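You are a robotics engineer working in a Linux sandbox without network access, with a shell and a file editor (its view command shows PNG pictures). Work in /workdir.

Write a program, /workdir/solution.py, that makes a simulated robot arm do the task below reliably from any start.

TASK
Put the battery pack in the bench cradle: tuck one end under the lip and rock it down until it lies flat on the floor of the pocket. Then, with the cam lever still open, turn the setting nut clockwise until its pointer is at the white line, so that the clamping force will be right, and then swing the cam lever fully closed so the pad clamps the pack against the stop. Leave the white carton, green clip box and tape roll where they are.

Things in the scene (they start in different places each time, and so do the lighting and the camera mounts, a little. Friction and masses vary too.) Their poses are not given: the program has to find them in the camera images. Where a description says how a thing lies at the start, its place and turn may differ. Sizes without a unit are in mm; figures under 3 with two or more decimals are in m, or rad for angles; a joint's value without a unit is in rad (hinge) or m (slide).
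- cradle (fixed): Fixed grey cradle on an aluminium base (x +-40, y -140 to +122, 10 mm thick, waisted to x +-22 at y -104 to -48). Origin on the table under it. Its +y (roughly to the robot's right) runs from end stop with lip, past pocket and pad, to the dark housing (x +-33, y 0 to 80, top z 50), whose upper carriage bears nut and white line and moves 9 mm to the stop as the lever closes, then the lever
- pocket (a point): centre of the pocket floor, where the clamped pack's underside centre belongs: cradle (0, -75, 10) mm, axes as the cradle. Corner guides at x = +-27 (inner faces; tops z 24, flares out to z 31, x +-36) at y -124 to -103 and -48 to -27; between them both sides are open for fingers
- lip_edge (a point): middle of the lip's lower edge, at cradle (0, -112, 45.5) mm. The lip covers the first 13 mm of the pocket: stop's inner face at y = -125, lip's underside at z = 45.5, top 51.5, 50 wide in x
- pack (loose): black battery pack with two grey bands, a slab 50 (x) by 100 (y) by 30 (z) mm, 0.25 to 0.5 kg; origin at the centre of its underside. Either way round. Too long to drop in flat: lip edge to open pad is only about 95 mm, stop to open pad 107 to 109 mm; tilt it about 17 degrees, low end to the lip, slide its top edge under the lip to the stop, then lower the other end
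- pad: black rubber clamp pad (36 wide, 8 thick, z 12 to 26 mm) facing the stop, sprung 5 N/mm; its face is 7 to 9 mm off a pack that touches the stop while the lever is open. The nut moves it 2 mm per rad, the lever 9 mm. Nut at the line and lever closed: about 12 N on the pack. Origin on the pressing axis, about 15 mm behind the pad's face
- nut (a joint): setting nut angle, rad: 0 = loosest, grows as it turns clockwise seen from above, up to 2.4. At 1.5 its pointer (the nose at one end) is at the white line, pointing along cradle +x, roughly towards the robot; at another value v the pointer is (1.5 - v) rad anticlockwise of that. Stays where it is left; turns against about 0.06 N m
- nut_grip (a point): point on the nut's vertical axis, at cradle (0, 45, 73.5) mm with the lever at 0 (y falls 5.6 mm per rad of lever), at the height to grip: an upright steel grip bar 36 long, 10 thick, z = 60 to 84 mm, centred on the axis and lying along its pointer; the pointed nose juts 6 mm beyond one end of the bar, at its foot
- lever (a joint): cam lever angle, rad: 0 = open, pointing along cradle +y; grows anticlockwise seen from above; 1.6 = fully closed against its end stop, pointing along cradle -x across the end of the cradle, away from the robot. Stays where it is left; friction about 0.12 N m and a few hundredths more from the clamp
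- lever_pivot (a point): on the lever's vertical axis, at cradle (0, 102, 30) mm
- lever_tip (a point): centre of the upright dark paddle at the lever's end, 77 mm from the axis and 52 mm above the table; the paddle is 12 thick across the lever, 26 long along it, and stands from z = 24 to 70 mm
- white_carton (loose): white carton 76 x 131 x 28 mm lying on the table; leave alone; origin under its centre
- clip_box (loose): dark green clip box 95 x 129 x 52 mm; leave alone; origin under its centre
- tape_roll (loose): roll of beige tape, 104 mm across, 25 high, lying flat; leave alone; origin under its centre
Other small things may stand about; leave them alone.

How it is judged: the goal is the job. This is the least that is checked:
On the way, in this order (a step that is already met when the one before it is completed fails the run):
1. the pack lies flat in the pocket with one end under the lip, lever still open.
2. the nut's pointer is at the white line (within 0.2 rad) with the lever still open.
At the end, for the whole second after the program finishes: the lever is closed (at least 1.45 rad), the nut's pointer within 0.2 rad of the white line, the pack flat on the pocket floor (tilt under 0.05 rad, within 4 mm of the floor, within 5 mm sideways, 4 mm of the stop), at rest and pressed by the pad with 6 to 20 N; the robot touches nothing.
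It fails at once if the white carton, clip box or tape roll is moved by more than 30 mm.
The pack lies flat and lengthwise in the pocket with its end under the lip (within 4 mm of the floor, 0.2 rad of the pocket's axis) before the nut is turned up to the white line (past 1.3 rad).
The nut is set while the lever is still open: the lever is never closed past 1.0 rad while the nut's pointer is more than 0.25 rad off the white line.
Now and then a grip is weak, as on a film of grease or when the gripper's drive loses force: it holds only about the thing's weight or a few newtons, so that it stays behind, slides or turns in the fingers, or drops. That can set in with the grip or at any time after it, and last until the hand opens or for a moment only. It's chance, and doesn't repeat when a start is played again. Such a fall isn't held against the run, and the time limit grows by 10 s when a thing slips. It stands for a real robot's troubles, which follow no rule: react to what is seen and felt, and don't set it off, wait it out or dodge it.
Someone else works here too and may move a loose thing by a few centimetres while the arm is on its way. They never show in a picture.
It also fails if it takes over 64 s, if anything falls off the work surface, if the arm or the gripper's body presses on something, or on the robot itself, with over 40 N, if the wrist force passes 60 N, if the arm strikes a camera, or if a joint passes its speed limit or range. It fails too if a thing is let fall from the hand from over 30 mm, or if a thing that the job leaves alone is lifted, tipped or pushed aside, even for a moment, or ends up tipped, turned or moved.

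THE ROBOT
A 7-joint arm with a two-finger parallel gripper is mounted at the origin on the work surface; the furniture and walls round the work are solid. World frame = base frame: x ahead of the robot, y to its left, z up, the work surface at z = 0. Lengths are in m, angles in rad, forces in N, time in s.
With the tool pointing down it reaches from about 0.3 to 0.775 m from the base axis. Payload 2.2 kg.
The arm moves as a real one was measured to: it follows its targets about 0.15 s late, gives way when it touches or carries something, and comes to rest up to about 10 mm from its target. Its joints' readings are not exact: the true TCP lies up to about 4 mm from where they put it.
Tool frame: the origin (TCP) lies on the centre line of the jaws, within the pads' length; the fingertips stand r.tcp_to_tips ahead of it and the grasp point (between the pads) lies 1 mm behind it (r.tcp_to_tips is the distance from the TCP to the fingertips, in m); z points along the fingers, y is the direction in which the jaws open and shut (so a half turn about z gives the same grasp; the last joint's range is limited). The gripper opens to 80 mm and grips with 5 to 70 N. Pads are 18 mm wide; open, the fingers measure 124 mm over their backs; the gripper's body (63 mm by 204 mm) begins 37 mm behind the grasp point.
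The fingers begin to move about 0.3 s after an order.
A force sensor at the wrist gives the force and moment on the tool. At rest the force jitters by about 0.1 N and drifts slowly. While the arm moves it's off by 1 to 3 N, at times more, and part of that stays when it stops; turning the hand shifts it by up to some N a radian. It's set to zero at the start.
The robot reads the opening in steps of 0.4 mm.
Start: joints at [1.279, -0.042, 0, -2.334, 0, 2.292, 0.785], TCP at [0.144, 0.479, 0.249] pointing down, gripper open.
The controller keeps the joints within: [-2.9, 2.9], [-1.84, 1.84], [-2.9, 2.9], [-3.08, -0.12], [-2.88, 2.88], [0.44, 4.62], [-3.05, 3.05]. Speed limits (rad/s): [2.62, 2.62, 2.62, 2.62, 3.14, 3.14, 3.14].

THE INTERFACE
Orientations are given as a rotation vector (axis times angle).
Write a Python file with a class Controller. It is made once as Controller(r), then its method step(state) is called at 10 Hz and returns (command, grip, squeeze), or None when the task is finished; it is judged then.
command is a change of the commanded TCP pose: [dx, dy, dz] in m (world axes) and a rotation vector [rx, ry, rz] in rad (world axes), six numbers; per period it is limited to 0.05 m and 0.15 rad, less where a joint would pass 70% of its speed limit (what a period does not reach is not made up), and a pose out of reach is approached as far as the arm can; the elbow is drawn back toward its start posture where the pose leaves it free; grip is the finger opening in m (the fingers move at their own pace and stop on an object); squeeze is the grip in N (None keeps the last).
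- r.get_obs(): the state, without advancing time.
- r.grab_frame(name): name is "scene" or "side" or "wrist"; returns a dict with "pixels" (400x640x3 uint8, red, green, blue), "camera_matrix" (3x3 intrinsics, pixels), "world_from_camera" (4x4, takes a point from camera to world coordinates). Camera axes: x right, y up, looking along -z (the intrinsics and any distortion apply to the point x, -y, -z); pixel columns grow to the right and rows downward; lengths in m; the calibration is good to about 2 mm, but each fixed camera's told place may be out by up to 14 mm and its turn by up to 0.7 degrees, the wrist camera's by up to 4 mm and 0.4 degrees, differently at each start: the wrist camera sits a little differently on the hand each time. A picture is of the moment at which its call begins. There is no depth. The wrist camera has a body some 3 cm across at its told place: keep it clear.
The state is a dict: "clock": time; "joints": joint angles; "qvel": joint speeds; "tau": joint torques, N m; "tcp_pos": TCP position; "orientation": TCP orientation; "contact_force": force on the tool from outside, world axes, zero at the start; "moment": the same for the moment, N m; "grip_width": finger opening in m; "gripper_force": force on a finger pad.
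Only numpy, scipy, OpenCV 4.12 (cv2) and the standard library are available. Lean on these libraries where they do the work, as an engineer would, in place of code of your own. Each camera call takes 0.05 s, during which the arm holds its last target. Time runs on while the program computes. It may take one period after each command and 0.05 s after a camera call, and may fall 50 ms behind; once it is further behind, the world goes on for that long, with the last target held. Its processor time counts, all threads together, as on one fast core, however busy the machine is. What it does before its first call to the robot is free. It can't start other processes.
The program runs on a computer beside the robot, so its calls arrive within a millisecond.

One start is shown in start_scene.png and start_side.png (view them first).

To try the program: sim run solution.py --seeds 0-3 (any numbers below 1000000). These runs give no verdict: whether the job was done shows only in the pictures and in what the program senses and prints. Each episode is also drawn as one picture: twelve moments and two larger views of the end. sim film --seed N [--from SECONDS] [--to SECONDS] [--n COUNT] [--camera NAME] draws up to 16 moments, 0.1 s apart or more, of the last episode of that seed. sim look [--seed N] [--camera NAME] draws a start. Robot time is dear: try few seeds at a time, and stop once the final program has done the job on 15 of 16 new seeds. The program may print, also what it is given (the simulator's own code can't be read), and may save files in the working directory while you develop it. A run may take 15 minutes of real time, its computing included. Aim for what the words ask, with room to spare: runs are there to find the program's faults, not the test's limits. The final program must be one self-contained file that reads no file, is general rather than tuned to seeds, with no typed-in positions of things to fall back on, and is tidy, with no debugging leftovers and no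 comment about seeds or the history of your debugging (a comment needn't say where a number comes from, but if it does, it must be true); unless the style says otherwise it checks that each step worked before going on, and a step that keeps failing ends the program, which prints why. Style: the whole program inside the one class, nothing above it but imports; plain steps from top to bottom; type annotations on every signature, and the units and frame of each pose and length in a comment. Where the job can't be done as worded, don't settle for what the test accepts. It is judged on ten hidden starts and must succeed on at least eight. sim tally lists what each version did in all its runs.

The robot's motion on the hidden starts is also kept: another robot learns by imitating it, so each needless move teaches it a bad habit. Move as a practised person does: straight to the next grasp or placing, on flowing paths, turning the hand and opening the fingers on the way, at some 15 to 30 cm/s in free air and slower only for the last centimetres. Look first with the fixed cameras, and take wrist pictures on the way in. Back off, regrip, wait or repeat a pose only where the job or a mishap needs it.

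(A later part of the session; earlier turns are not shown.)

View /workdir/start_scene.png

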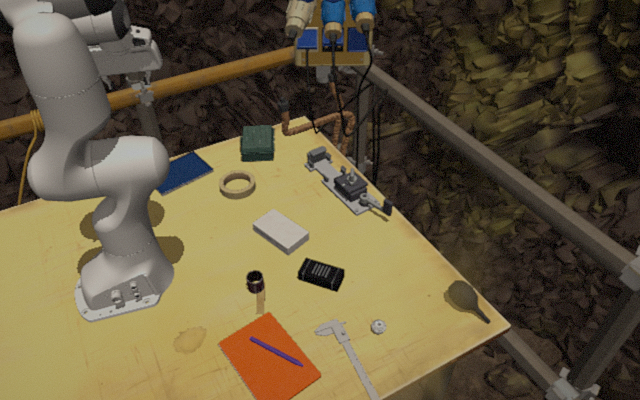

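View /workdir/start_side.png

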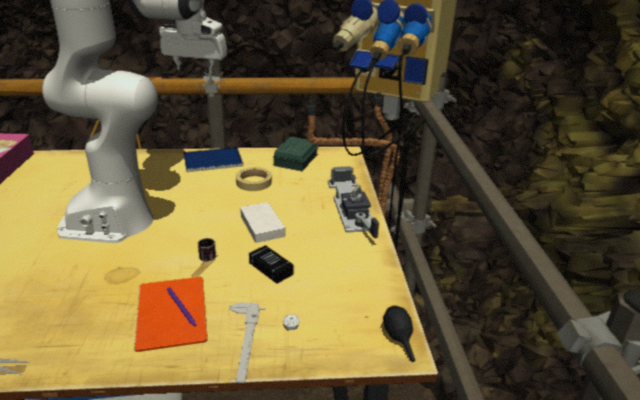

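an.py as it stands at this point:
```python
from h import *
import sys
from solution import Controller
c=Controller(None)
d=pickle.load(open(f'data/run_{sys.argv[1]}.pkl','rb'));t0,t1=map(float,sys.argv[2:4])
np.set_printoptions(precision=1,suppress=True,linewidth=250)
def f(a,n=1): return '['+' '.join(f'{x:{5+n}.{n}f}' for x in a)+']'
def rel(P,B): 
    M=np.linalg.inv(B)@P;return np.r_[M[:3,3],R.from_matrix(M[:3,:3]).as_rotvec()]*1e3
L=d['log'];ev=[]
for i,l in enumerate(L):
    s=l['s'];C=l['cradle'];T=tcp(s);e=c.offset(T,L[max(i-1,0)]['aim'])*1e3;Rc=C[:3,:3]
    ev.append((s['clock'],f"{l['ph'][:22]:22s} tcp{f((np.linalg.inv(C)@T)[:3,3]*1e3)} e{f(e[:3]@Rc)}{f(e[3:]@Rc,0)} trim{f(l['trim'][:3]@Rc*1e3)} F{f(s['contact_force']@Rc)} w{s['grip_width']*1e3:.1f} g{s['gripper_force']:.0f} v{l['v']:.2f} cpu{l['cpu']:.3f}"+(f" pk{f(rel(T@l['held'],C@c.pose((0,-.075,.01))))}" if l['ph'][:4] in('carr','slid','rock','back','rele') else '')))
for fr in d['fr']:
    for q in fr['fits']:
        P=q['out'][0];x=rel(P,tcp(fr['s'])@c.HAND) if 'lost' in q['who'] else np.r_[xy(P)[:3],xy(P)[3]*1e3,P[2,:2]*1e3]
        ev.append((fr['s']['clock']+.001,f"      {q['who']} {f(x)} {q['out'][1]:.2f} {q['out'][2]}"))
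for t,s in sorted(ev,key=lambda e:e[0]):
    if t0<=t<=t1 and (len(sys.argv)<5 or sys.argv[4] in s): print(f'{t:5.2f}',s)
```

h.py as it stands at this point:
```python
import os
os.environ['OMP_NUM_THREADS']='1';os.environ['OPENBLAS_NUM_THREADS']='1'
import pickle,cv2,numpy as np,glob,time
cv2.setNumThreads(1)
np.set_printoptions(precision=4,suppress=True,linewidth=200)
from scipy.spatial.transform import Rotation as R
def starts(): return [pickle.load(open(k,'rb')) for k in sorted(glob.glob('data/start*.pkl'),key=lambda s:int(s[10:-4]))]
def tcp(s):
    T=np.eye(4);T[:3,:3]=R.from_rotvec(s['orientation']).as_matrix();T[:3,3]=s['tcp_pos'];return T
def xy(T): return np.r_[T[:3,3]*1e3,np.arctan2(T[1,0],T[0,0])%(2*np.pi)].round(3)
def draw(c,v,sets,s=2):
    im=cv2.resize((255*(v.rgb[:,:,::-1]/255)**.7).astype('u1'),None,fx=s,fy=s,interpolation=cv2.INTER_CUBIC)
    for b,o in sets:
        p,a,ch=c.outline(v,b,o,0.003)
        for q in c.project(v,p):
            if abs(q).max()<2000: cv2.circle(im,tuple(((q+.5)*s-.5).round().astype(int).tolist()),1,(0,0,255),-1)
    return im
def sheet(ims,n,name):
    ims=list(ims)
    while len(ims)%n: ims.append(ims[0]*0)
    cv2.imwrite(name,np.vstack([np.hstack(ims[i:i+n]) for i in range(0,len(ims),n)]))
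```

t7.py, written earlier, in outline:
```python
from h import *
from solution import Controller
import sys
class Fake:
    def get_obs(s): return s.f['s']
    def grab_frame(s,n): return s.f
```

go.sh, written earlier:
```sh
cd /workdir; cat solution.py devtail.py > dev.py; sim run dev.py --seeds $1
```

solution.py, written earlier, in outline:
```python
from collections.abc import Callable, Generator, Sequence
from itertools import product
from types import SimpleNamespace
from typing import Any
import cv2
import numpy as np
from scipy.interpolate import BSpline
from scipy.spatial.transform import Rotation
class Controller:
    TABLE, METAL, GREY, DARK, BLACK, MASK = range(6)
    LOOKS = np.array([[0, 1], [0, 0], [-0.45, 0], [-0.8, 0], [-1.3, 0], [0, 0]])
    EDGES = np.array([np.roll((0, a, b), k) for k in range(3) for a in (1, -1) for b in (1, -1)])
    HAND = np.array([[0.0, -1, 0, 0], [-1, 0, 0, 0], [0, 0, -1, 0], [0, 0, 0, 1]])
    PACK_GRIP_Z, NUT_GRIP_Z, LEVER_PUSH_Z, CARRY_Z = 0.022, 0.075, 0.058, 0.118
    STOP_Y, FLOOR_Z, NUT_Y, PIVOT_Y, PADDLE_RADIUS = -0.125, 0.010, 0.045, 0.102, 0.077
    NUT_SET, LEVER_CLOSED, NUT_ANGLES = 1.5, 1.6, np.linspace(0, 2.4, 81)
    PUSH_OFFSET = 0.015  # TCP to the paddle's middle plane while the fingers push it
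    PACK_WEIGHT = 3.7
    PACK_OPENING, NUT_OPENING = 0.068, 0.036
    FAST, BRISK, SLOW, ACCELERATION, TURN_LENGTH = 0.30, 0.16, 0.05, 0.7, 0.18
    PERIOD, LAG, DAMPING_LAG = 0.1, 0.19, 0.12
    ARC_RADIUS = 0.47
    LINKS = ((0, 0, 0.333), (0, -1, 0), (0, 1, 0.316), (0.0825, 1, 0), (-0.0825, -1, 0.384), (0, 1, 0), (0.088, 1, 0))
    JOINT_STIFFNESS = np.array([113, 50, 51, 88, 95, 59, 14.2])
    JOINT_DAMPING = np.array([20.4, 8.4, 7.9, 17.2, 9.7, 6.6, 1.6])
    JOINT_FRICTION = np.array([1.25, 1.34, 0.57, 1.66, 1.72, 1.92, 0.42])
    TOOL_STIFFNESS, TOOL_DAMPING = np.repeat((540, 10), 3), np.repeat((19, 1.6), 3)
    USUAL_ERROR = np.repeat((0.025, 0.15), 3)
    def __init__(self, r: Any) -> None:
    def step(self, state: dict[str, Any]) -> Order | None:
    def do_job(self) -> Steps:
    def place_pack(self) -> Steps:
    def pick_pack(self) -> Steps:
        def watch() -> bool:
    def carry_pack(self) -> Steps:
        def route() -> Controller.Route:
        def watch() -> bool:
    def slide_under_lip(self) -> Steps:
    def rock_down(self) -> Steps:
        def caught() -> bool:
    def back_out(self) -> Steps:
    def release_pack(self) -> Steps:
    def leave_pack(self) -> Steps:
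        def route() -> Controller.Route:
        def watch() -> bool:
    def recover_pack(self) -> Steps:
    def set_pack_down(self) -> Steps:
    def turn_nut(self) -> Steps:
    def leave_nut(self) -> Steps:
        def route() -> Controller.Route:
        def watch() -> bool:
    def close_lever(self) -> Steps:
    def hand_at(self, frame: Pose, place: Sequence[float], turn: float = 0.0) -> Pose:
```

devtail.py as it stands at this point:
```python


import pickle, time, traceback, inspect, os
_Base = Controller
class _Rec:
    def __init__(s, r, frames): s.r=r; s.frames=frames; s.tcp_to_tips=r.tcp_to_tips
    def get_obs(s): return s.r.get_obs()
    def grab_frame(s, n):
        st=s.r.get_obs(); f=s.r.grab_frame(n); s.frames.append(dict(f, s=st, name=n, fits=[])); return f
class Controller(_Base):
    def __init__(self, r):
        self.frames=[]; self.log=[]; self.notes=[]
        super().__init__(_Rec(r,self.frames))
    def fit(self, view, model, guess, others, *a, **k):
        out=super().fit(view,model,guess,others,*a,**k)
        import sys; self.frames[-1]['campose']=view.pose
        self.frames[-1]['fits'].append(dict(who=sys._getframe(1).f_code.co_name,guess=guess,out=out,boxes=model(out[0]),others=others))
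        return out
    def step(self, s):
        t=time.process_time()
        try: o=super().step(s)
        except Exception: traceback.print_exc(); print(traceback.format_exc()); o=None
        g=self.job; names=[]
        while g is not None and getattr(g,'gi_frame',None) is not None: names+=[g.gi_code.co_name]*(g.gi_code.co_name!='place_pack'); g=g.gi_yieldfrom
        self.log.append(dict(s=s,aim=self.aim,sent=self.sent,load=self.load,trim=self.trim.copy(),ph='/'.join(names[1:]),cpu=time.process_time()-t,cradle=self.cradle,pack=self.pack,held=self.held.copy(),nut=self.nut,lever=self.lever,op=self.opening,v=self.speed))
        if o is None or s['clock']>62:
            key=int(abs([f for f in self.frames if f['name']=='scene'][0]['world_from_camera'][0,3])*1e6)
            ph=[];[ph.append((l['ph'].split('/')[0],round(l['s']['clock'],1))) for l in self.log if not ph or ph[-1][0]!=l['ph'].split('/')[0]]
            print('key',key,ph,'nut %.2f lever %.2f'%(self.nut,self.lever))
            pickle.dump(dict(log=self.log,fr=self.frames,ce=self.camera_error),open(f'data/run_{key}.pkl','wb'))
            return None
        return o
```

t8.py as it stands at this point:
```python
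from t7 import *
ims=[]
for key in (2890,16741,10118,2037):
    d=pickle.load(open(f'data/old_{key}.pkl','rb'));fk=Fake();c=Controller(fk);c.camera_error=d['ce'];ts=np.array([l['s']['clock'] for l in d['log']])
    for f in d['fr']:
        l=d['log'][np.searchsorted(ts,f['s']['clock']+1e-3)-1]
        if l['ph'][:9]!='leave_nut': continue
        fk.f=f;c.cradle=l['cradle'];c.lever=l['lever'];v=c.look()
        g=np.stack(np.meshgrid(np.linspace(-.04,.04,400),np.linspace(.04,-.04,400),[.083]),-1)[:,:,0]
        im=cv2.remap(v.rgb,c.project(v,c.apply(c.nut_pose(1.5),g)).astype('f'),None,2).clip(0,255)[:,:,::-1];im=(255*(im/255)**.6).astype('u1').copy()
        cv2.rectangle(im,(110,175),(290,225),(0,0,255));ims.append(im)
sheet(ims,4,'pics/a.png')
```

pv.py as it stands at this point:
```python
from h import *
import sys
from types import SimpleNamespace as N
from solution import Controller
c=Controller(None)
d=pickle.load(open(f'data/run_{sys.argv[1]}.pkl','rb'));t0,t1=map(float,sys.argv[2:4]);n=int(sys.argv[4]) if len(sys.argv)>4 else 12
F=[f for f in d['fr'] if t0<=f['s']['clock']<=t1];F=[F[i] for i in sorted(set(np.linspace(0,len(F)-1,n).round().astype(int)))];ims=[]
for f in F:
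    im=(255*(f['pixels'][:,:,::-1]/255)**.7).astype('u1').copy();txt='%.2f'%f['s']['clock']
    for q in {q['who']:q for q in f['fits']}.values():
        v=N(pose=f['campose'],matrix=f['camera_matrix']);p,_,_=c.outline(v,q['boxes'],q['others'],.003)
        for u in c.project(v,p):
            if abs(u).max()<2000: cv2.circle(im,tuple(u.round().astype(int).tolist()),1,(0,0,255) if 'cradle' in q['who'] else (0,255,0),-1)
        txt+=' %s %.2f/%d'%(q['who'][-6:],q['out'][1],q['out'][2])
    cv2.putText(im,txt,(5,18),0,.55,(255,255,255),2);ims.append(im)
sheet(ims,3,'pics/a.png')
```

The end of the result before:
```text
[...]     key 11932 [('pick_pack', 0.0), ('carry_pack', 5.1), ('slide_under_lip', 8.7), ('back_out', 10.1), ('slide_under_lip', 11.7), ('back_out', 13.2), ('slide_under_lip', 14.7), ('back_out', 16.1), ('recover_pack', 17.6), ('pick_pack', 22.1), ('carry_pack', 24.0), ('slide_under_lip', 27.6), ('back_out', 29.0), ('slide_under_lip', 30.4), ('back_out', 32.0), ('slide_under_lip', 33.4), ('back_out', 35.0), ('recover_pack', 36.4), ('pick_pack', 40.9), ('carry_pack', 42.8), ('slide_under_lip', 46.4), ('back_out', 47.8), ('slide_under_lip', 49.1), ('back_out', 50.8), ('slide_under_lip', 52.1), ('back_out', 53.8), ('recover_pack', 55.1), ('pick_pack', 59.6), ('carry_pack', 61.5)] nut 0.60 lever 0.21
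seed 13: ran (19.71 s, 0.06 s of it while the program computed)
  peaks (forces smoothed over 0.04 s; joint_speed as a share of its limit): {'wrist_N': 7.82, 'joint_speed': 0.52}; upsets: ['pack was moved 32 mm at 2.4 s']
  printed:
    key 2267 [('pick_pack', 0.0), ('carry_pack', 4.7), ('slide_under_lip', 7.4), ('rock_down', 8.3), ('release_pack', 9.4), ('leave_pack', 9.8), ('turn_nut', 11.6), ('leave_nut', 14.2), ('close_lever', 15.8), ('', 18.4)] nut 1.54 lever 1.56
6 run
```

```bash
cd /workdir; rm -f data/run_11932.pkl; sim film --seed 12 --from 5 --to 11 --n 12 --camera wrist; python3 an.py 17045 7 10.4 | cut -c1-250 | grep -v sight_cradle;  for k in 16161 17045; do python3 an.py $k 10 20 sight_ | grep -v cradle; python3 an.py $k 14 20 refine; done
```

```text
picture: /workdir/pics/part_0_12.png
 7.10 carry_pack/travel      tcp[ -15.9  -31.7  116.6] e[ -16.0    6.6   17.4][  -35     3    -4] trim[  -0.2    1.1    0.4] F[   1.8   -0.3   -2.7] w49.5 g60 v0.10 cpu0.046 pk[ -15.6   34.1   82.7  305.0    2.5   -2.6]
 7.10       pack_lost [   0.5  -12.7  -22.2  153.1   -0.1    5.4] 0.97 94
 7.25 carry_pack/travel      tcp[   0.5  -37.5  108.1] e[   0.3    1.0   23.9][  -18     5    -3] trim[  -0.5    1.1   -0.2] F[   0.4   -1.3   -3.6] w49.5 g60 v0.08 cpu0.044 pk[   0.8   28.9   73.9  327.8    5.1    0.8]
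 7.25       pack_lost [   0.5  -12.7  -22.2  152.8   -0.1    5.4] 0.96 93
 7.40 carry_pack/travel      tcp[   6.7  -40.0   94.6] e[   6.5   -1.3   21.0][  -16     2     0] trim[  -1.3    1.3   -1.2] F[   1.1   -1.1   -4.3] w49.5 g60 v0.06 cpu0.061 pk[   7.0   26.5   60.5  333.1    2.1    0.8]
 7.40       pack_lost [   0.5  -12.7  -22.2  153.3   -0.1    5.6] 0.97 94
 7.55 carry_pack/travel      tcp[   4.5  -39.2   78.4] e[   4.5   -0.6   14.0][  -10    -0     0] trim[  -2.0    1.4   -1.5] F[   1.0   -0.0   -4.3] w49.5 g60 v0.05 cpu0.059 pk[   4.8   27.4   44.2  339.0   -0.0   -0.2]
 7.55       pack_lost [   0.5  -12.7  -22.2  152.7   -0.1    5.5] 0.97 94
 7.70 carry_pack/travel      tcp[  -0.1  -38.6   66.4] e[   0.4    0.3    8.2][   -4    -1    -0] trim[  -1.9    1.3   -1.2] F[   0.1   -0.4   -3.2] w49.5 g60 v0.03 cpu0.045 pk[   0.4   28.2   32.2  345.9   -0.6   -0.3]
 7.70       pack_lost [   0.5  -12.7  -22.2  152.8   -0.1    5.4] 0.97 94
 7.85 slide_under_lip/travel tcp[  -1.8  -38.0   57.8] e[  -1.4    0.6    3.3][   -0    -1    -1] trim[  -1.6    1.1   -0.7] F[  -0.2   -0.1   -3.7] w49.5 g60 v0.04 cpu0.005 pk[  -1.3   28.9   23.5  349.8   -1.6   -0.5]
 7.95 slide_under_lip/travel tcp[  -1.8  -37.9   54.4] e[  -1.4    3.9    1.2][   12    -2    -1] trim[  -1.3    0.9   -0.3] F[   0.5   -0.5   -3.7] w49.5 g60 v0.04 cpu0.006 pk[  -1.3   29.0   20.1  350.7   -1.8   -0.7]
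 8.05 slide_under_lip/travel tcp[  -0.9  -38.5   52.4] e[  -0.5    6.4    0.4][   22    -3    -0] trim[  -1.2    0.8    0.1] F[   0.2    0.8   -4.3] w49.5 g60 v0.04 cpu0.005 pk[  -0.5   28.4   18.1  349.5   -2.6    0.4]
 8.15 slide_under_lip/travel tcp[  -0.3  -40.7   51.3] e[   0.1    7.2    0.3][   26    -1     0] trim[  -1.2    0.5    0.5] F[  -0.5   -0.5   -4.3] w49.5 g60 v0.04 cpu0.004 pk[   0.1   26.0   17.1  341.9   -1.3    0.5]
 8.25 slide_under_lip/travel tcp[  -0.7  -43.6   50.6] e[  -0.3    7.1    0.4][   25     1    -1] trim[  -1.1    0.2    0.7] F[   0.2   -0.0   -3.8] w49.5 g60 v0.03 cpu0.007 pk[  -0.3   22.8   16.4  329.5    0.7   -1.6]
 8.35 slide_under_lip/travel tcp[  -1.0  -46.7   50.0] e[  -0.6    6.6    0.6][   22     2    -2] trim[  -1.0   -0.2    0.9] F[   0.0    0.4   -4.2] w49.5 g60 v0.03 cpu0.006 pk[  -0.7   19.4   16.0  316.5    1.9   -2.6]
 8.45 slide_under_lip/travel tcp[  -1.0  -50.0   49.4] e[  -0.6    5.7    0.6][   20     2    -2] trim[  -0.8   -0.4    1.1] F[   0.4    0.2   -3.9] w49.5 g60 v0.03 cpu0.009 pk[  -0.7   15.8   15.5  304.5    1.7   -2.4]
 8.55 slide_under_lip/travel tcp[  -0.8  -53.2   48.9] e[  -0.4    4.7    0.7][   18     1    -1] trim[  -0.7   -0.4    1.1] F[  -0.4    0.3   -3.7] w49.5 g60 v0.03 cpu0.007 pk[  -0.4   12.3   15.1  294.0    0.5   -1.6]
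 8.65 slide_under_lip/wait_f tcp[  -0.6  -56.0   48.5] e[  -0.2    3.3    0.6][   15    -0    -1] trim[  -0.7   -0.4    1.2] F[  -0.1   -0.0   -3.3] w49.5 g60 v0.00 cpu0.003 pk[  -0.2    9.3   14.8  284.7   -0.5   -0.7]
 8.75 rock_down/travel       tcp[  -0.5  -58.1   48.2] e[  -0.1    1.2    0.3][    7    -1    -0] trim[  -0.6   -0.4    1.2] F[   0.1   -0.2   -3.8] w49.5 g60 v0.05 cpu0.005 pk[  -0.1    7.0   14.5  277.3   -1.0    0.1]
 8.85 rock_down/travel       tcp[  -0.5  -58.3   48.0] e[  -0.1    1.0    1.8][   30    -1    -0] trim[  -0.6   -0.5    1.1] F[   0.2    0.8   -3.4] w49.5 g60 v0.05 cpu0.006 pk[  -0.1    6.7   14.4  274.0   -1.4   -0.0]
 8.95 rock_down/travel       tcp[  -0.1  -58.3   47.4] e[   0.3    1.0    2.9][   43    -3    -2] trim[  -0.6   -0.7    1.1] F[  -0.2    1.2   -3.4] w49.5 g60 v0.05 cpu0.004 pk[   0.3    6.4   13.9  260.7   -2.9   -1.6]
 9.05 rock_down/travel       tcp[   0.9  -58.2   46.1] e[   1.3    1.1    3.3][   44    -4    -2] trim[  -0.8   -0.9    1.1] F[   0.6    0.4   -3.3] w49.5 g60 v0.05 cpu0.005 pk[   1.4    6.0   12.9  235.9   -4.3   -1.9]
 9.15 rock_down/travel       tcp[   1.9  -58.1   44.8] e[   2.3    1.2    3.7][   44    -5    -1] trim[  -1.2   -1.0    1.0] F[  -0.2    1.0   -3.7] w49.5 g60 v0.05 cpu0.005 pk[   2.4    5.4   11.9  209.9   -5.1   -1.1]
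 9.25 rock_down/travel       tcp[   1.8  -58.1   43.6] e[   2.2    1.2    4.1][   46    -5    -1] trim[  -1.5   -1.2    0.8] F[   0.0    1.3   -3.8] w49.5 g60 v0.05 cpu0.005 pk[   2.3    4.9   10.9  185.0   -4.6   -0.2]
 9.35 rock_down/travel       tcp[   1.4  -58.1   42.0] e[   1.8    1.3    4.2][   48    -3     0] trim[  -1.7   -1.4    0.6] F[   0.3    0.3   -4.1] w49.5 g60 v0.05 cpu0.006 pk[   1.9    4.3    9.6  160.6   -3.1    0.5]
 9.45 rock_down/travel       tcp[   0.6  -58.2   40.0] e[   1.0    1.3    3.9][   49    -2     1] trim[  -1.9   -1.5    0.5] F[  -0.0    0.5   -3.3] w49.5 g60 v0.05 cpu0.005 pk[   1.1    3.7    8.0  136.1   -2.3    0.9]
 9.55 rock_down/travel       tcp[   0.0  -58.3   37.9] e[   0.4    1.3    3.4][   50    -2     1] trim[  -1.9   -1.6    0.4] F[  -0.1    0.9   -3.9] w49.5 g60 v0.05 cpu0.005 pk[   0.5    3.0    6.2  110.8   -2.1    1.0]
 9.65 rock_down/travel       tcp[  -0.2  -58.5   35.8] e[   0.2    1.3    3.0][   50    -2     1] trim[  -1.9   -1.8    0.4] F[  -0.7    0.7   -3.8] w49.5 g60 v0.04 cpu0.005 pk[   0.2    2.3    4.5   84.9   -2.1    1.0]
 9.75 rock_down/travel       tcp[  -0.3  -58.7   33.9] e[   0.1    1.3    2.6][   46    -2     1] trim[  -1.9   -2.0    0.5] F[   0.7    0.5   -3.7] w49.5 g60 v0.03 cpu0.005 pk[   0.2    1.5    3.0   58.7   -2.0    0.9]
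 9.85 rock_down/wait_for/hol tcp[  -0.2  -58.9   32.3] e[   0.2    1.1    1.8][   34    -2     1] trim[  -1.9   -2.2    0.6] F[   0.2    1.4   -3.3] w49.5 g60 v0.00 cpu0.003 pk[   0.2    0.8    1.7   34.4   -1.7    1.0]
 9.95 release_pack/hold      tcp[  -0.3  -59.1   31.0] e[   0.2    0.9    0.5][   16    -1     2] trim[  -1.9   -2.2    0.6] F[   0.6    1.7   -3.2] w49.5 g60 v0.00 cpu0.003 pk[   0.2    0.2    0.7   16.3   -1.4    1.5]
10.05 release_pack/hold      tcp[  -0.3  -59.3   30.5] e[   0.1    0.8   -0.1][    8    -1     2] trim[  -1.9   -2.2    0.6] F[  -0.1    2.2   -4.2] w49.5 g60 v0.00 cpu0.002 pk[   0.2   -0.1    0.3    8.2   -1.3    2.0]
10.15 release_pack/hold      tcp[  -0.3  -59.3   30.5] e[   0.1    0.8   -0.0][    7    -1     2] trim[  -1.9   -2.2    0.6] F[   0.3    2.5   -4.2] w49.5 g60 v0.00 cpu0.003 pk[   0.1   -0.1    0.4    7.1   -1.2    1.8]
10.25 release_pack/wait_for/ tcp[  -0.3  -59.3   30.5] e[   0.1    0.7   -0.0][    7    -1     2] trim[   0.0    0.1   -0.1] F[   0.4    2.9   -4.2] w49.5 g60 v0.00 cpu0.003 pk[   0.2   -0.1    0.4    7.1   -1.2    1.8]
10.35 leave_pack/travel      tcp[  -1.1  -60.8   31.1] e[  -0.7   -0.8    0.5][    6     0     4] trim[   0.1    0.2   -0.2] F[  -0.5    0.3    0.1] w55.9 g0 v0.07 cpu0.005
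11.86       sight_seated [ 569.7  -12.9    8.3 3005.0    2.1   -0.6] 0.96 78
19.91       sight_lever [ 545.5 -189.0   -0.7 4610.0    0.0    0.0] 0.61 68
16.06       refine_nut [ 553.4 -129.3   -0.7 2926.0    0.0    0.0] 0.48 22
16.21       refine_nut [ 553.5 -129.3   -0.7 2926.0    0.0    0.0] 0.58 22
16.36       refine_nut [ 553.5 -129.3   -0.7 3065.0    0.0    0.0] 0.47 25
10.95       sight_seated [ 490.4  -56.7    9.0 2954.0   -8.1   -7.1] 0.95 82
18.90       sight_lever [ 456.3 -227.6   -2.5 4492.0    0.0    0.0] 0.63 71
15.05       refine_nut [ 465.7 -173.4   -2.5 2873.0    0.0    0.0] 0.28 11
15.20       refine_nut [ 465.6 -173.4   -2.5 3028.0    0.0    0.0] 0.15 7
15.35       refine_nut [ 465.6 -173.2   -2.5 3047.0    0.0    0.0] 0.30 16
```

View /workdir/pics/part_0_12.png

```bash
cd /workdir; cat > pz.py <<'E'
from h import *
import sys
from types import SimpleNamespace as N
from solution import Controller
c=Controller(None);ims=[]
for key in sys.argv[2:]:
  d=pickle.load(open(f'data/run_{key}.pkl','rb'))
  for f in d['fr']:
    for q in f['fits']:
      if q['who']!=sys.argv[1] or f['name']!='wrist': continue
      v=N(pose=f['campose'],matrix=f['camera_matrix'],rgb=f['pixels']);im=draw(c,v,[(q['boxes'],q['others'])],3);u=(c.project(v,q['boxes'][0][0][:3,3]/2+q['boxes'][-1][0][:3,3]/2)*3).astype(int)
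      im=cv2.getRectSubPix(im,(480,480),(float(u[0]),float(u[1])));cv2.putText(im,'%s %.2f %.2f'%(key,f['s']['clock'],q['out'][1]),(5,18),0,.6,(255,255,255),2);ims.append(im)
sheet(ims[:16],4,'pics/a.png')
E
python3 pz.py refine_nut 16161 17045 2267 11247 13159
```

View /workdir/pics/a.png

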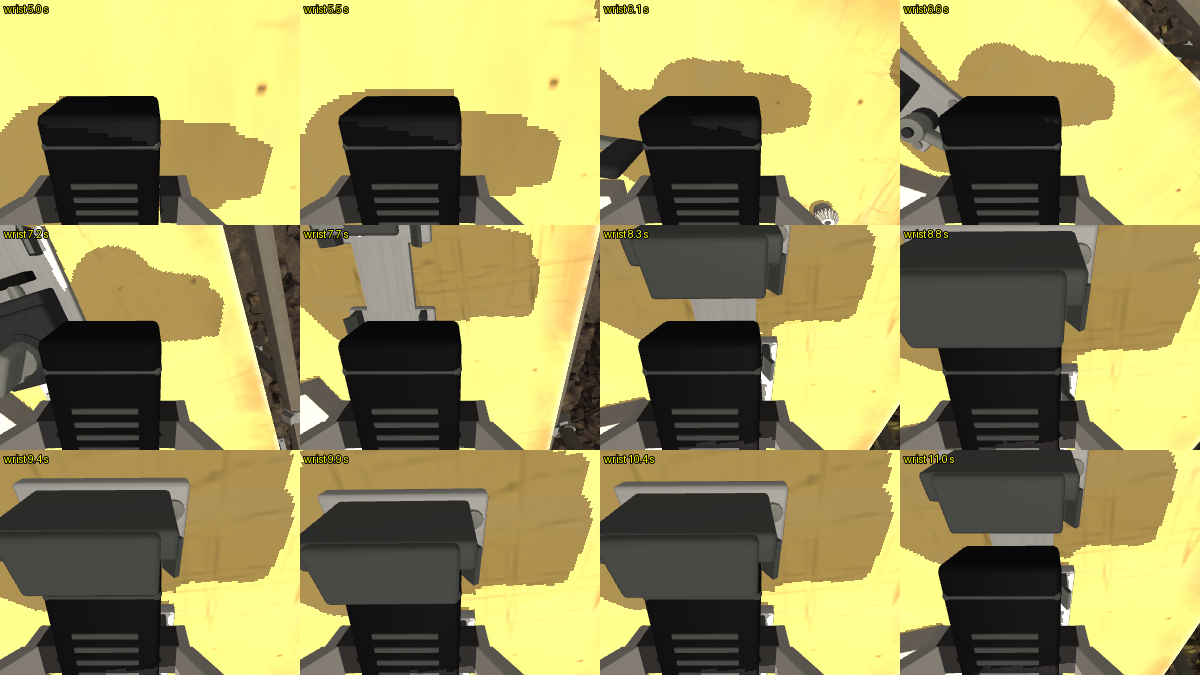

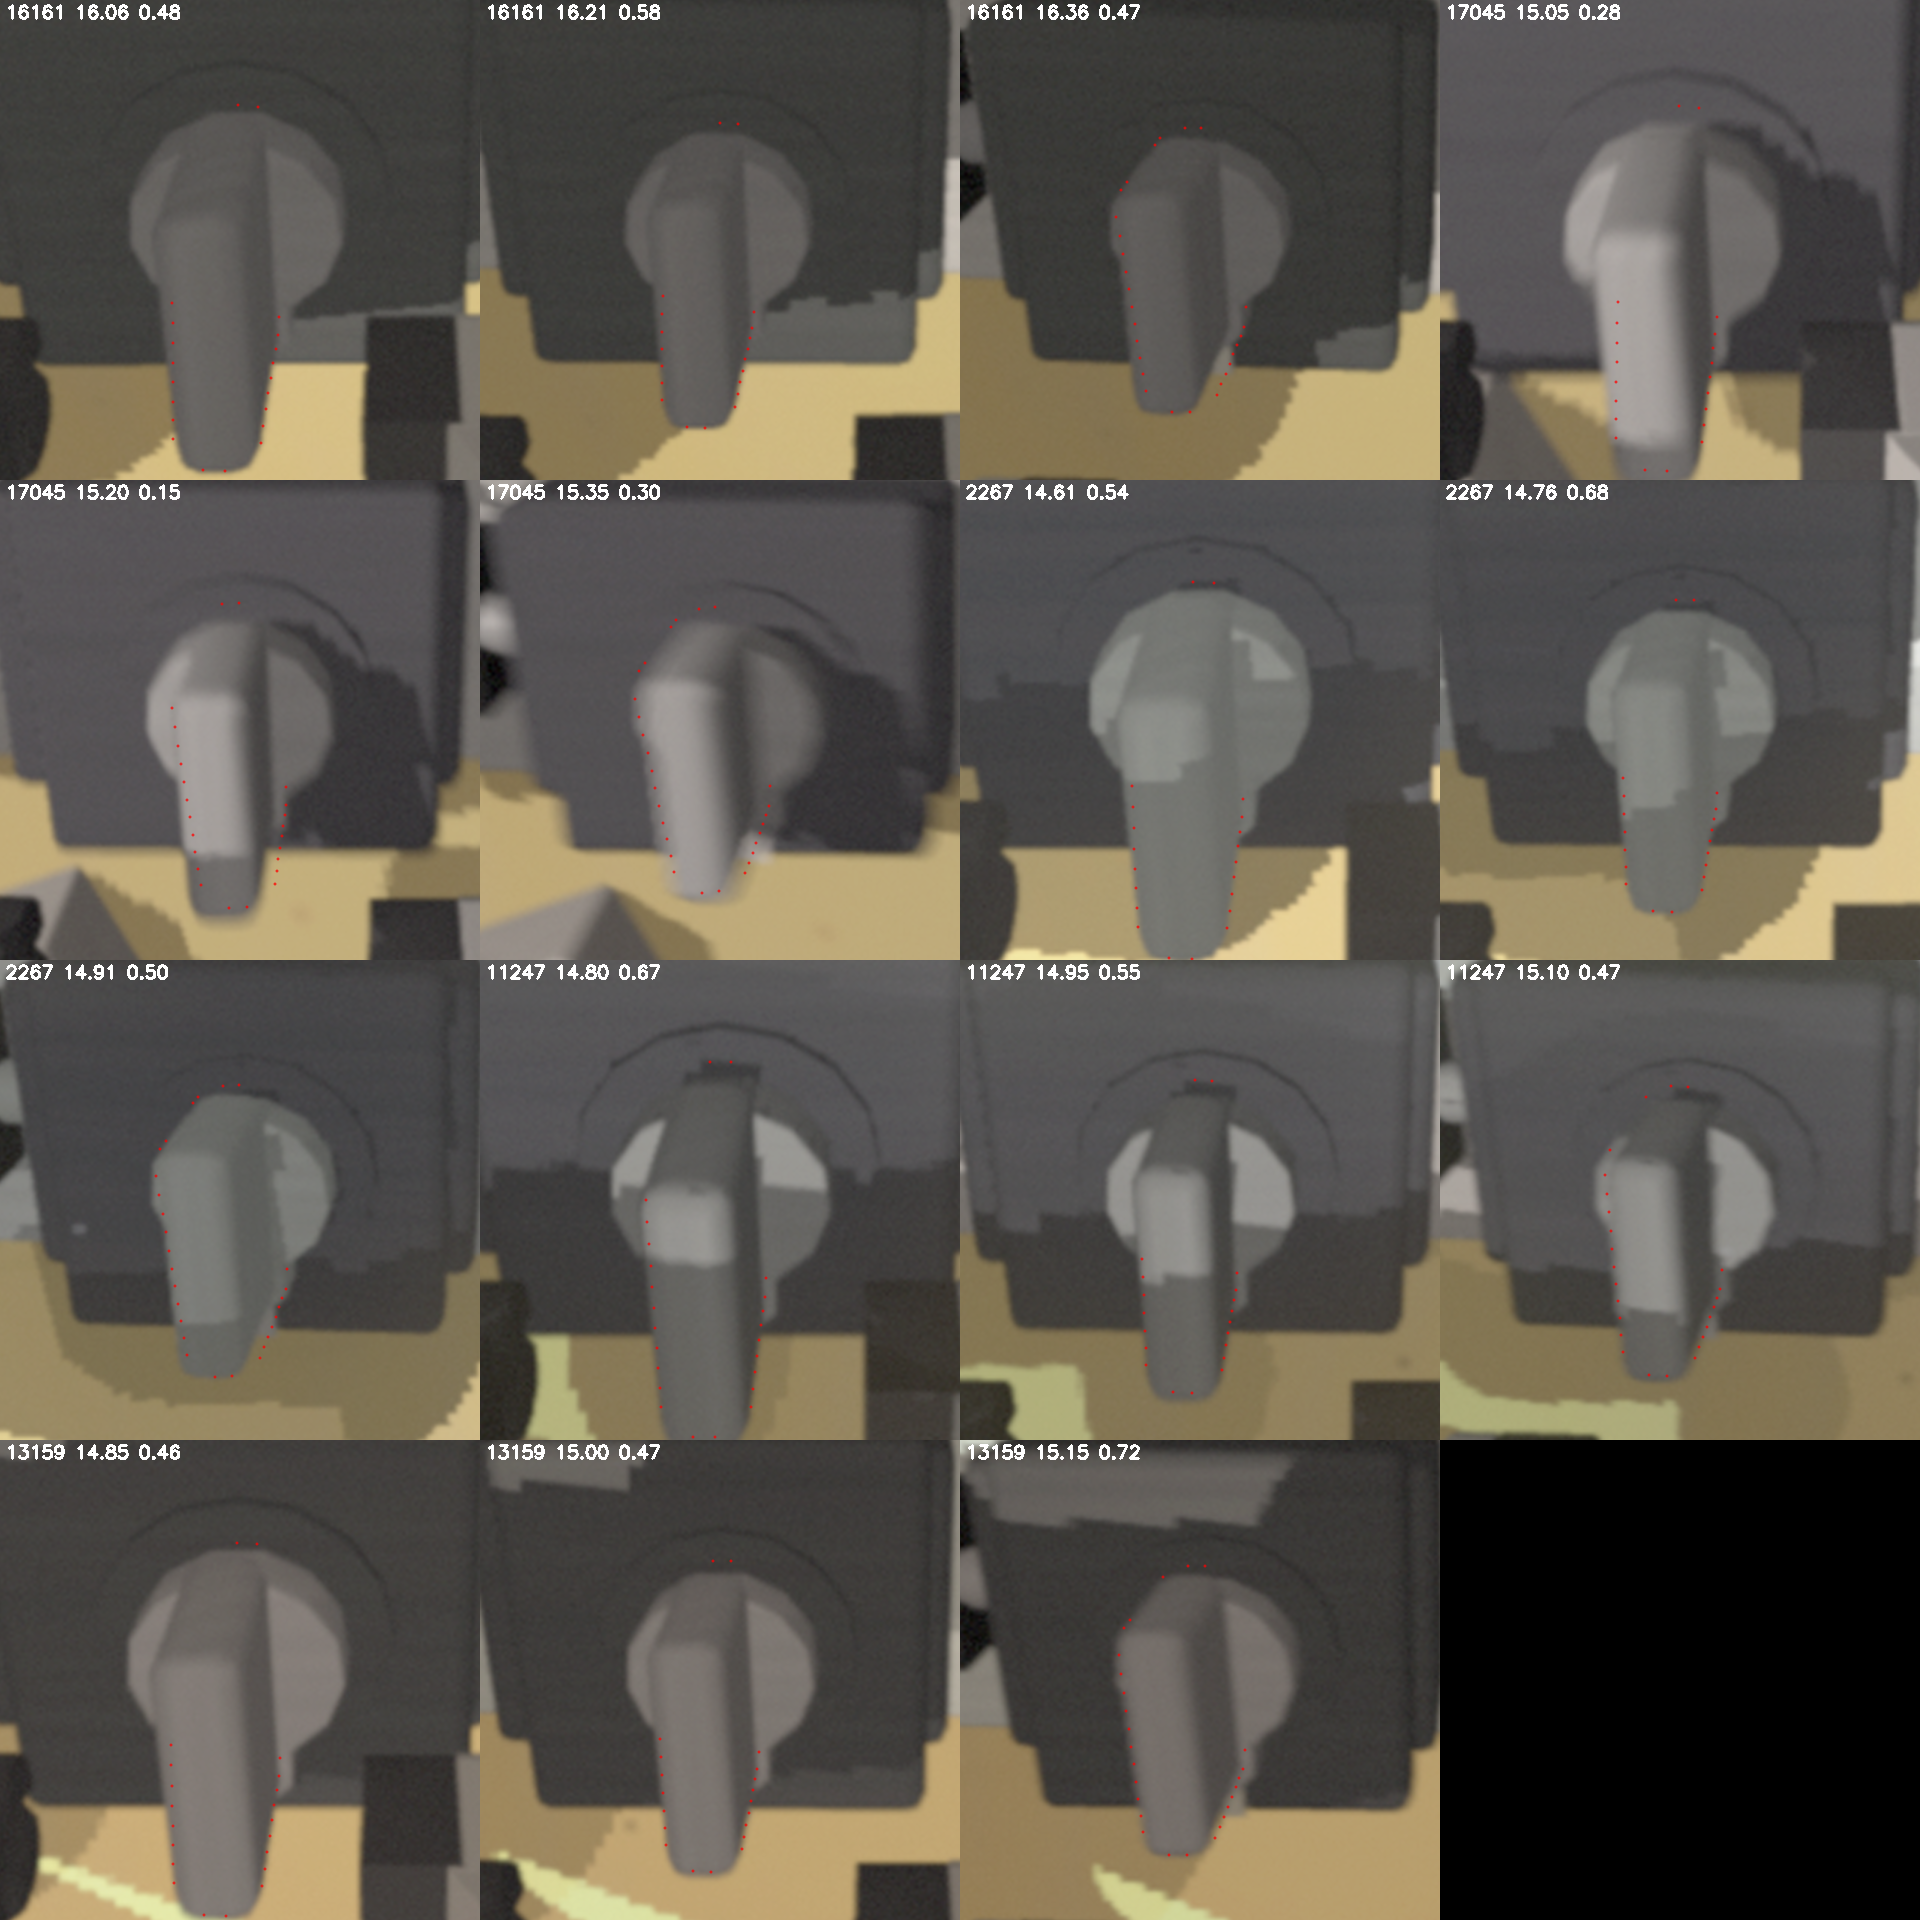

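```bash
cd /workdir; python3 - <<'E'
s=open('devtail.py').read()
s=s.replace("s['clock']>62","s['clock']>DEV_STOP").replace("_Base = Controller","_Base = Controller\nDEV_STOP=float(open('stop.txt').read())")
s=s.replace("            pickle.dump(dict(log=self.log,fr=self.frames,ce=self.camera_error),open(f'data/run_{key}.pkl','wb'))",
"""            for old in __import__('glob').glob(f'data/run_{key}.*'): os.remove(old)
            pickle.dump(dict(log=self.log,fr=self.frames[:70],ce=self.camera_error),open(f'data/run_{key}.pkl','wb'))
            for i in range(70,len(self.frames),70): pickle.dump(self.frames[i:i+70],open(f'data/run_{key}.x{i:03d}','wb'))""")
open('devtail.py','w').write(s)
open('h.py','a').write('''
def runlog(key):
    d=pickle.load(open(f'data/run_{key}.pkl','rb'))
    for x in sorted(glob.glob(f'data/run_{key}.x*')): d['fr']+=pickle.load(open(x,'rb'))
    return d
''')
import re
for f in('an.py','pv.py','pz.py','t7.py'):
    s=open(f).read();s=s.replace("pickle.load(open(f'data/run_{sys.argv[1]}.pkl','rb'))","runlog(sys.argv[1])").replace("pickle.load(open(f'data/run_{key}.pkl','rb'))","runlog(key)");open(f,'w').write(s)
E
echo 11.5 > stop.txt; bash go.sh 12; echo 62 > stop.txt; python3 an.py 11932 4 10.4 | cut -c1-250 | grep -v 'carry_pack\|pick_pack'
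cat > t10.py <<'E'
from t7 import *
from scipy.optimize import least_squares
import copy
for key in sys.argv[1:]:
    d=runlog(key);fk=Fake();c=Controller(fk);c.camera_error=d['ce'];obs=[];c.lever=d['log'][1]['lever']
    for f in d['fr']:
        for q in f['fits']:
            if q['who']=='sight_cradle' and q['out'][2]>50:
                fk.f=f;v=c.look();C=q['out'][0];p,n,ch=c.outline(v,q['boxes'],q['others'],.004);s=c.in_picture(v,p);p,n,ch=p[s],n[s],ch[s];px=c.project(v,p);g,tr=c.find_edges(v,px,n,ch,3);ok=(tr>.5)&(abs(g)<2)
                obs.append((v,c.apply(np.linalg.inv(C),p[ok]),(px+n*g[:,None])[ok],n[ok]));C0=C
    C0=C0.copy();C0[2,3]=0
    def res(x):
        C=C0@c.pose(x[:3],x[3:6]);r=[]
        for v,p,u,n in obs:
            vv=copy.copy(v);vv.pose=v.tcp@c.pose(x[6:9],x[9:12])@np.linalg.inv(v.tcp)@v.pose
            r.append(((c.project(vv,c.apply(C,p))-u)*n).sum(1)/4)
        return np.r_[np.concatenate(r),x[2]/.002,x[9:12]/.004,x[3:5]/.004,x[6:9]/.003]
    s=least_squares(res,np.zeros(12));print(key,len(obs),'ce',(d['ce']*1e3).round(1),'cradle z,tilt',(s.x[2:5]*1e3).round(1),'extra mount',(s.x[6:]*1e3).round(1),'rms %.2f'%(np.std(s.fun)*4))
E
python3 t10.py 11932 16161 17045 2267 11247 13159 2890 16741 10118 2037
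```

```text
seed 12: ran (12.95 s)
  peaks (forces smoothed over 0.04 s; joint_speed as a share of its limit): {'wrist_N': 6.57, 'joint_speed': 0.3}
  printed:
    key 11932 [('pick_pack', 0.0), ('carry_pack', 5.1), ('slide_under_lip', 8.7), ('back_out', 10.1), ('slide_under_lip', 11.7)] nut 0.60 lever 0.21
seed 12 drawn, picture: /workdir/pics/film_40_12.png
1 run
 4.05       sight_pack [ 501.6 -294.4   -1.0 1572.0    0.0    0.0] 1.00 116
 5.10       pack_lost [   0.1    1.3  -21.4   -1.3    0.8    1.8] 0.97 75
 5.10       sight_cradle [ 473.5   21.2   -1.7 3013.0    0.0    0.0] 0.00 0
 5.25       pack_lost [   0.1    1.3  -21.4   -1.5    0.8    1.8] 0.97 75
 5.25       sight_cradle [ 473.5   21.2   -1.7 3013.0    0.0    0.0] 0.00 0
 5.40       pack_lost [   0.1    1.5  -21.2    4.1    0.8    1.8] 0.97 75
 5.40       sight_cradle [ 473.5   21.2   -1.7 3013.0    0.0    0.0] 0.00 0
 5.55       pack_lost [   0.1    1.5  -21.1    5.8    0.8    1.6] 0.97 75
 5.55       sight_cradle [ 473.5   21.2   -1.7 3013.0    0.0    0.0] 0.00 0
 5.70       pack_lost [   0.1    1.5  -21.1    5.7    0.8    1.4] 0.97 75
 5.70       sight_cradle [ 473.5   21.2   -1.7 3013.0    0.0    0.0] 0.00 0
 5.85       pack_lost [   0.1    1.5  -21.1    5.7    0.8    1.3] 0.97 75
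 5.85       sight_cradle [ 473.5   21.2   -1.7 3013.0    0.0    0.0] 0.00 0
 6.00       pack_lost [   0.1    1.5  -21.1    6.3    0.7    1.2] 0.99 76
 6.00       sight_cradle [ 473.6   22.4   -0.7 3013.0    0.0    0.0] 0.58 7
 6.15       pack_lost [   0.2    1.5  -21.1    6.8    0.7    1.1] 0.96 74
 6.15       sight_cradle [ 472.3   22.0   -0.6 3011.0    0.0    0.0] 0.88 29
 6.30       pack_lost [   0.2    1.5  -21.1    7.1    0.7    1.0] 0.95 73
 6.30       sight_cradle [ 472.2   21.6   -1.0 3011.0    0.0    0.0] 0.85 35
 6.45       pack_lost [   0.2    1.5  -21.1    7.3    0.7    0.8] 0.99 76
 6.45       sight_cradle [ 472.0   21.0   -1.0 3012.0    0.0    0.0] 0.78 45
 6.60       pack_lost [   0.2    1.5  -21.1    6.2    0.7    0.7] 0.99 76
 6.60       sight_cradle [ 472.3   21.1   -0.2 3015.0    0.0    0.0] 0.92 60
 6.75       pack_lost [   0.2    1.5  -21.2    4.2    0.7    0.8] 0.97 75
 6.75       sight_cradle [ 472.6   20.4   -0.1 3015.0    0.0    0.0] 0.99 77
 6.90       pack_lost [   0.2    1.5  -21.2    4.4    0.7    0.9] 0.97 75
 6.90       sight_cradle [ 472.9   20.0    0.1 3014.0    0.0    0.0] 0.94 65
 7.05       pack_lost [   0.2    1.5  -21.1    7.0    0.7    1.0] 0.99 76
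 7.05       sight_cradle [ 473.1   20.2   -0.0 3013.0    0.0    0.0] 0.96 54
 7.20       pack_lost [   0.2    1.5  -21.1    6.6    0.7    1.2] 0.97 75
 7.20       sight_cradle [ 473.0   19.6   -1.1 3013.0    0.0    0.0] 0.98 64
 7.35       pack_lost [   0.2    1.5  -21.1    6.3    0.7    1.2] 0.97 75
 7.35       sight_cradle [ 473.1   19.5   -1.4 3012.0    0.0    0.0] 0.86 59
 7.50       pack_lost [   0.2    1.5  -21.0    8.0    0.7    1.5] 0.95 73
 7.50       sight_cradle [ 473.5   19.1   -1.3 3012.0    0.0    0.0] 0.80 52
 7.65       pack_lost [   0.2    1.4  -21.0    6.8    0.7    1.6] 0.99 76
 7.65       sight_cradle [ 474.0   18.7   -0.2 3013.0    0.0    0.0] 1.00 51
 7.80       pack_lost [   0.2    1.5  -21.1    5.7    0.7    1.5] 1.00 77
 7.80       sight_cradle [ 474.0   19.5    0.7 3010.0    0.0    0.0] 0.92 59
 7.95       pack_lost [   0.1    1.4  -21.0    5.4    0.7    0.8] 1.00 77
 7.95       sight_cradle [ 474.1   19.8    0.7 3009.0    0.0    0.0] 0.89 76
 8.10       pack_lost [   0.2    1.5  -21.2    5.6    0.7    1.1] 0.94 72
 8.10       sight_cradle [ 474.1   19.6    0.2 3009.0    0.0    0.0] 0.93 69
 8.25       pack_lost [   0.2    1.5  -21.2    5.6    0.7    1.1] 0.96 74
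 8.25       sight_cradle [ 474.2   19.5    0.0 3010.0    0.0    0.0] 0.88 56
 8.40       pack_lost [   0.2    1.5  -21.1    6.5    0.7    1.1] 0.97 75
 8.40       sight_cradle [ 474.4   19.2   -0.3 3010.0    0.0    0.0] 0.90 44
 8.55       pack_lost [   0.2    1.4  -21.3    2.2    0.7    1.2] 0.95 42
 8.55       sight_cradle [ 474.5   19.1   -0.2 3011.0    0.0    0.0] 0.92 49
 8.70 slide_under_lip/travel tcp[  -0.8  -55.8   50.2] e[  -0.6   -0.5    0.7][   -5    -3    -5] trim[  -1.5    1.2    0.4] F[   0.2    0.0   -4.7] w49.5 g60 v0.04 cpu0.004 pk[  -0.5   27.7   20.8  345.3   -3.6   -4.9]
 8.80 slide_under_lip/travel tcp[  -0.4  -55.9   48.2] e[  -0.2    2.6   -0.2][    8    -3    -4] trim[  -1.5    1.3    0.8] F[   0.4    0.0   -4.8] w49.5 g60 v0.04 cpu0.005 pk[  -0.1   27.5   18.8  346.8   -3.3   -3.3]
 8.90 slide_under_lip/travel tcp[  -0.6  -56.4   47.8] e[  -0.4    5.2    0.3][   18    -1    -2] trim[  -1.4    1.4    1.1] F[   0.6    0.6   -4.0] w49.5 g60 v0.04 cpu0.006 pk[  -0.3   27.0   18.3  345.3   -1.1   -2.0]
 9.00 slide_under_lip/travel tcp[  -1.1  -57.8   47.7] e[  -0.9    6.9    1.0][   23     3    -1] trim[  -1.1    1.2    1.2] F[   0.0    0.1   -4.4] w49.5 g60 v0.04 cpu0.004 pk[  -1.0   25.5   18.2  338.6    2.5   -1.6]
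 9.10 slide_under_lip/travel tcp[  -1.7  -59.6   47.7] e[  -1.5    8.0    1.7][   23     4    -1] trim[  -0.8    0.7    1.1] F[  -0.2    0.3   -4.2] w49.5 g60 v0.03 cpu0.004 pk[  -1.5   23.5   18.1  327.8    3.3   -1.7]
 9.20 slide_under_lip/travel tcp[  -2.2  -61.6   47.6] e[  -1.9    8.6    2.2][   22     3    -2] trim[  -0.4   -0.1    0.9] F[   0.3    0.9   -4.3] w49.5 g60 v0.03 cpu0.005 pk[  -2.0   21.3   18.0  316.1    3.1   -2.1]
 9.30 slide_under_lip/travel tcp[  -2.1  -64.4   47.1] e[  -1.9    8.3    2.1][   20     2    -1] trim[   0.0   -0.8    0.7] F[   0.0   -0.1   -4.8] w49.5 g60 v0.03 cpu0.004 pk[  -2.0   18.3   17.3  304.8    2.1   -1.8]
 9.40 slide_under_lip/travel tcp[  -1.7  -67.9   46.0] e[  -1.5    6.9    1.4][   18     2    -1] trim[   0.3   -1.4    0.5] F[   0.7   -0.9   -4.6] w49.5 g60 v0.03 cpu0.004 pk[  -1.5   14.5   16.1  294.0    1.4   -1.3]
 9.50 slide_under_lip/wait_f tcp[  -1.6  -70.0   45.0] e[  -1.3    6.2    0.7][   13     1    -2] trim[   0.7   -2.1    0.5] F[  -0.1   -0.4   -3.9] w49.5 g60 v0.00 cpu0.003 pk[  -1.3   12.2   15.1  283.4    0.2   -2.1]
 9.60 slide_under_lip/wait_f tcp[  -1.3  -71.7   44.4] e[  -1.0    4.6    0.0][    5    -0    -3] trim[   0.9   -2.9    0.5] F[  -0.1   -0.0   -4.5] w49.5 g60 v0.00 cpu0.003 pk[  -1.0   10.3   14.4  275.0   -0.7   -2.5]
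 9.70 slide_under_lip/wait_f tcp[  -1.0  -72.8   44.3] e[  -0.8    3.4   -0.1][    0    -1    -4] trim[   1.1   -3.7    0.6] F[  -0.3    0.2   -4.8] w49.5 g60 v0.00 cpu0.003 pk[  -0.7    9.1   14.2  270.1   -1.4   -4.0]
 9.80 slide_under_lip/wait_f tcp[  -0.8  -73.3   44.3] e[  -0.6    3.0   -0.1][   -1    -1    -7] trim[   1.3   -4.5    0.6] F[   0.2    0.2   -4.7] w49.5 g60 v0.00 cpu0.003 pk[  -0.5    8.7   14.2  269.3   -1.9   -7.3]
 9.90 slide_under_lip/wait_f tcp[  -1.2  -72.8   44.5] e[  -1.0    3.5    0.1][    3     1    -7] trim[   1.5   -5.4    0.6] F[   0.4    0.4   -4.5] w49.5 g60 v0.00 cpu0.002 pk[  -1.0    9.2   14.5  272.8   -0.1   -6.8]
10.00 slide_under_lip/wait_f tcp[  -1.8  -72.2   44.8] e[  -1.6    4.1    0.4][    7     3    -6] trim[   1.9   -6.4    0.5] F[   0.1    0.1   -4.2] w49.5 g60 v0.00 cpu0.004 pk[  -1.6    9.9   14.8  276.7    2.1   -6.1]
10.10 back_out/travel        tcp[  -1.9  -72.1   44.9] e[  -1.7    4.2    0.5][    7     3    -4] trim[   2.1   -6.6    0.4] F[   0.1    0.1   -4.8] w49.5 g60 v0.07 cpu0.008 pk[  -1.7   10.0   14.9  277.3    2.4   -4.5]
10.20 back_out/travel        tcp[  -1.4  -72.7   44.7] e[  -1.2   -1.9   -1.2][  -19    -0    -3] trim[   2.1   -6.7    0.3] F[   0.7    0.3   -4.7] w49.5 g60 v0.08 cpu0.005 pk[  -1.2    9.3   14.7  273.8   -0.7   -2.6]
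10.30 back_out/travel        tcp[  -1.7  -72.2   45.0] e[  -1.5   -7.9   -2.2][  -41     1    -2] trim[   2.1   -6.7    0.2] F[  -0.3    0.1   -5.2] w49.5 g60 v0.08 cpu0.006 pk[  -1.5    9.9   15.1  277.0    1.0   -2.0]
10.40 back_out/travel        tcp[  -2.0  -70.1   46.1] e[  -1.8  -11.5   -4.6][  -50     2    -1] trim[   2.2   -6.4    0.2] F[   0.2   -0.0   -3.7] w49.5 g60 v0.08 cpu0.005 pk[  -1.9   12.2   16.2  288.1    2.1   -1.4]
11932 17 ce [ 2.7  0.7 -3.7] cradle z,tilt [-0.3  0.5  0.8] extra mount [ 2.5  0.9 -0.6 -4.6  1.5  3.1] rms 0.66
16161 19 ce [-1.5 -1.4  0.3] cradle z,tilt [-0.3  0.2  2.3] extra mount [ 2.1  1.1 -0.5 -4.9 -1.6  3.5] rms 0.64
17045 16 ce [-2.1  1.9 -0.2] cradle z,tilt [-2.6 -7.  -2.8] extra mount [-0.7  0.2  1.7 10.   8.6  3.7] rms 1.62
2267 20 ce [ 1.   2.8 -2.9] cradle z,tilt [1.5 0.4 0.3] extra mount [ 2.4 -0.7 -1.8  2.1 -4.7 -0.3] rms 0.66
11247 20 ce [ 1.   2.5 -2.3] cradle z,tilt [ 1.9 -2.3  1.4] extra mount [ 2.4 -1.4 -2.6  1.7 -0.1  2.7] rms 1.10
13159 19 ce [ 0.4 -0.7 -2.4] cradle z,tilt [ 1.7  0.5 -0.6] extra mount [ 2.3 -0.4 -2.6  5.4  2.7 -1.3] rms 0.92
2890 21 ce [-0.9  2.5 -2.8] cradle z,tilt [0.9 0.3 1.1] extra mount [ 1.7 -0.  -1.7 -8.8  2.   5. ] rms 0.69
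16741 21 ce [-0.4 -1.6 -2.1] cradle z,tilt [ 1.4  2.1 -0.2] extra mount [ 1.7  0.  -1.8 -2.5 -0.   3. ] rms 0.63
10118 22 ce [-1.7  1.3 -1.3] cradle z,tilt [ 0.7 -5.5  0.3] extra mount [ 2.  -2.5 -1.8  4.7  2.1 -2.8] rms 0.88
2037 19 ce [ 1.5  1.2 -3. ] cradle z,tilt [ 1.  -0.7 -0.6] extra mount [ 1.8  1.  -1.5 -2.2  1.8  0.1] rms 0.59
```

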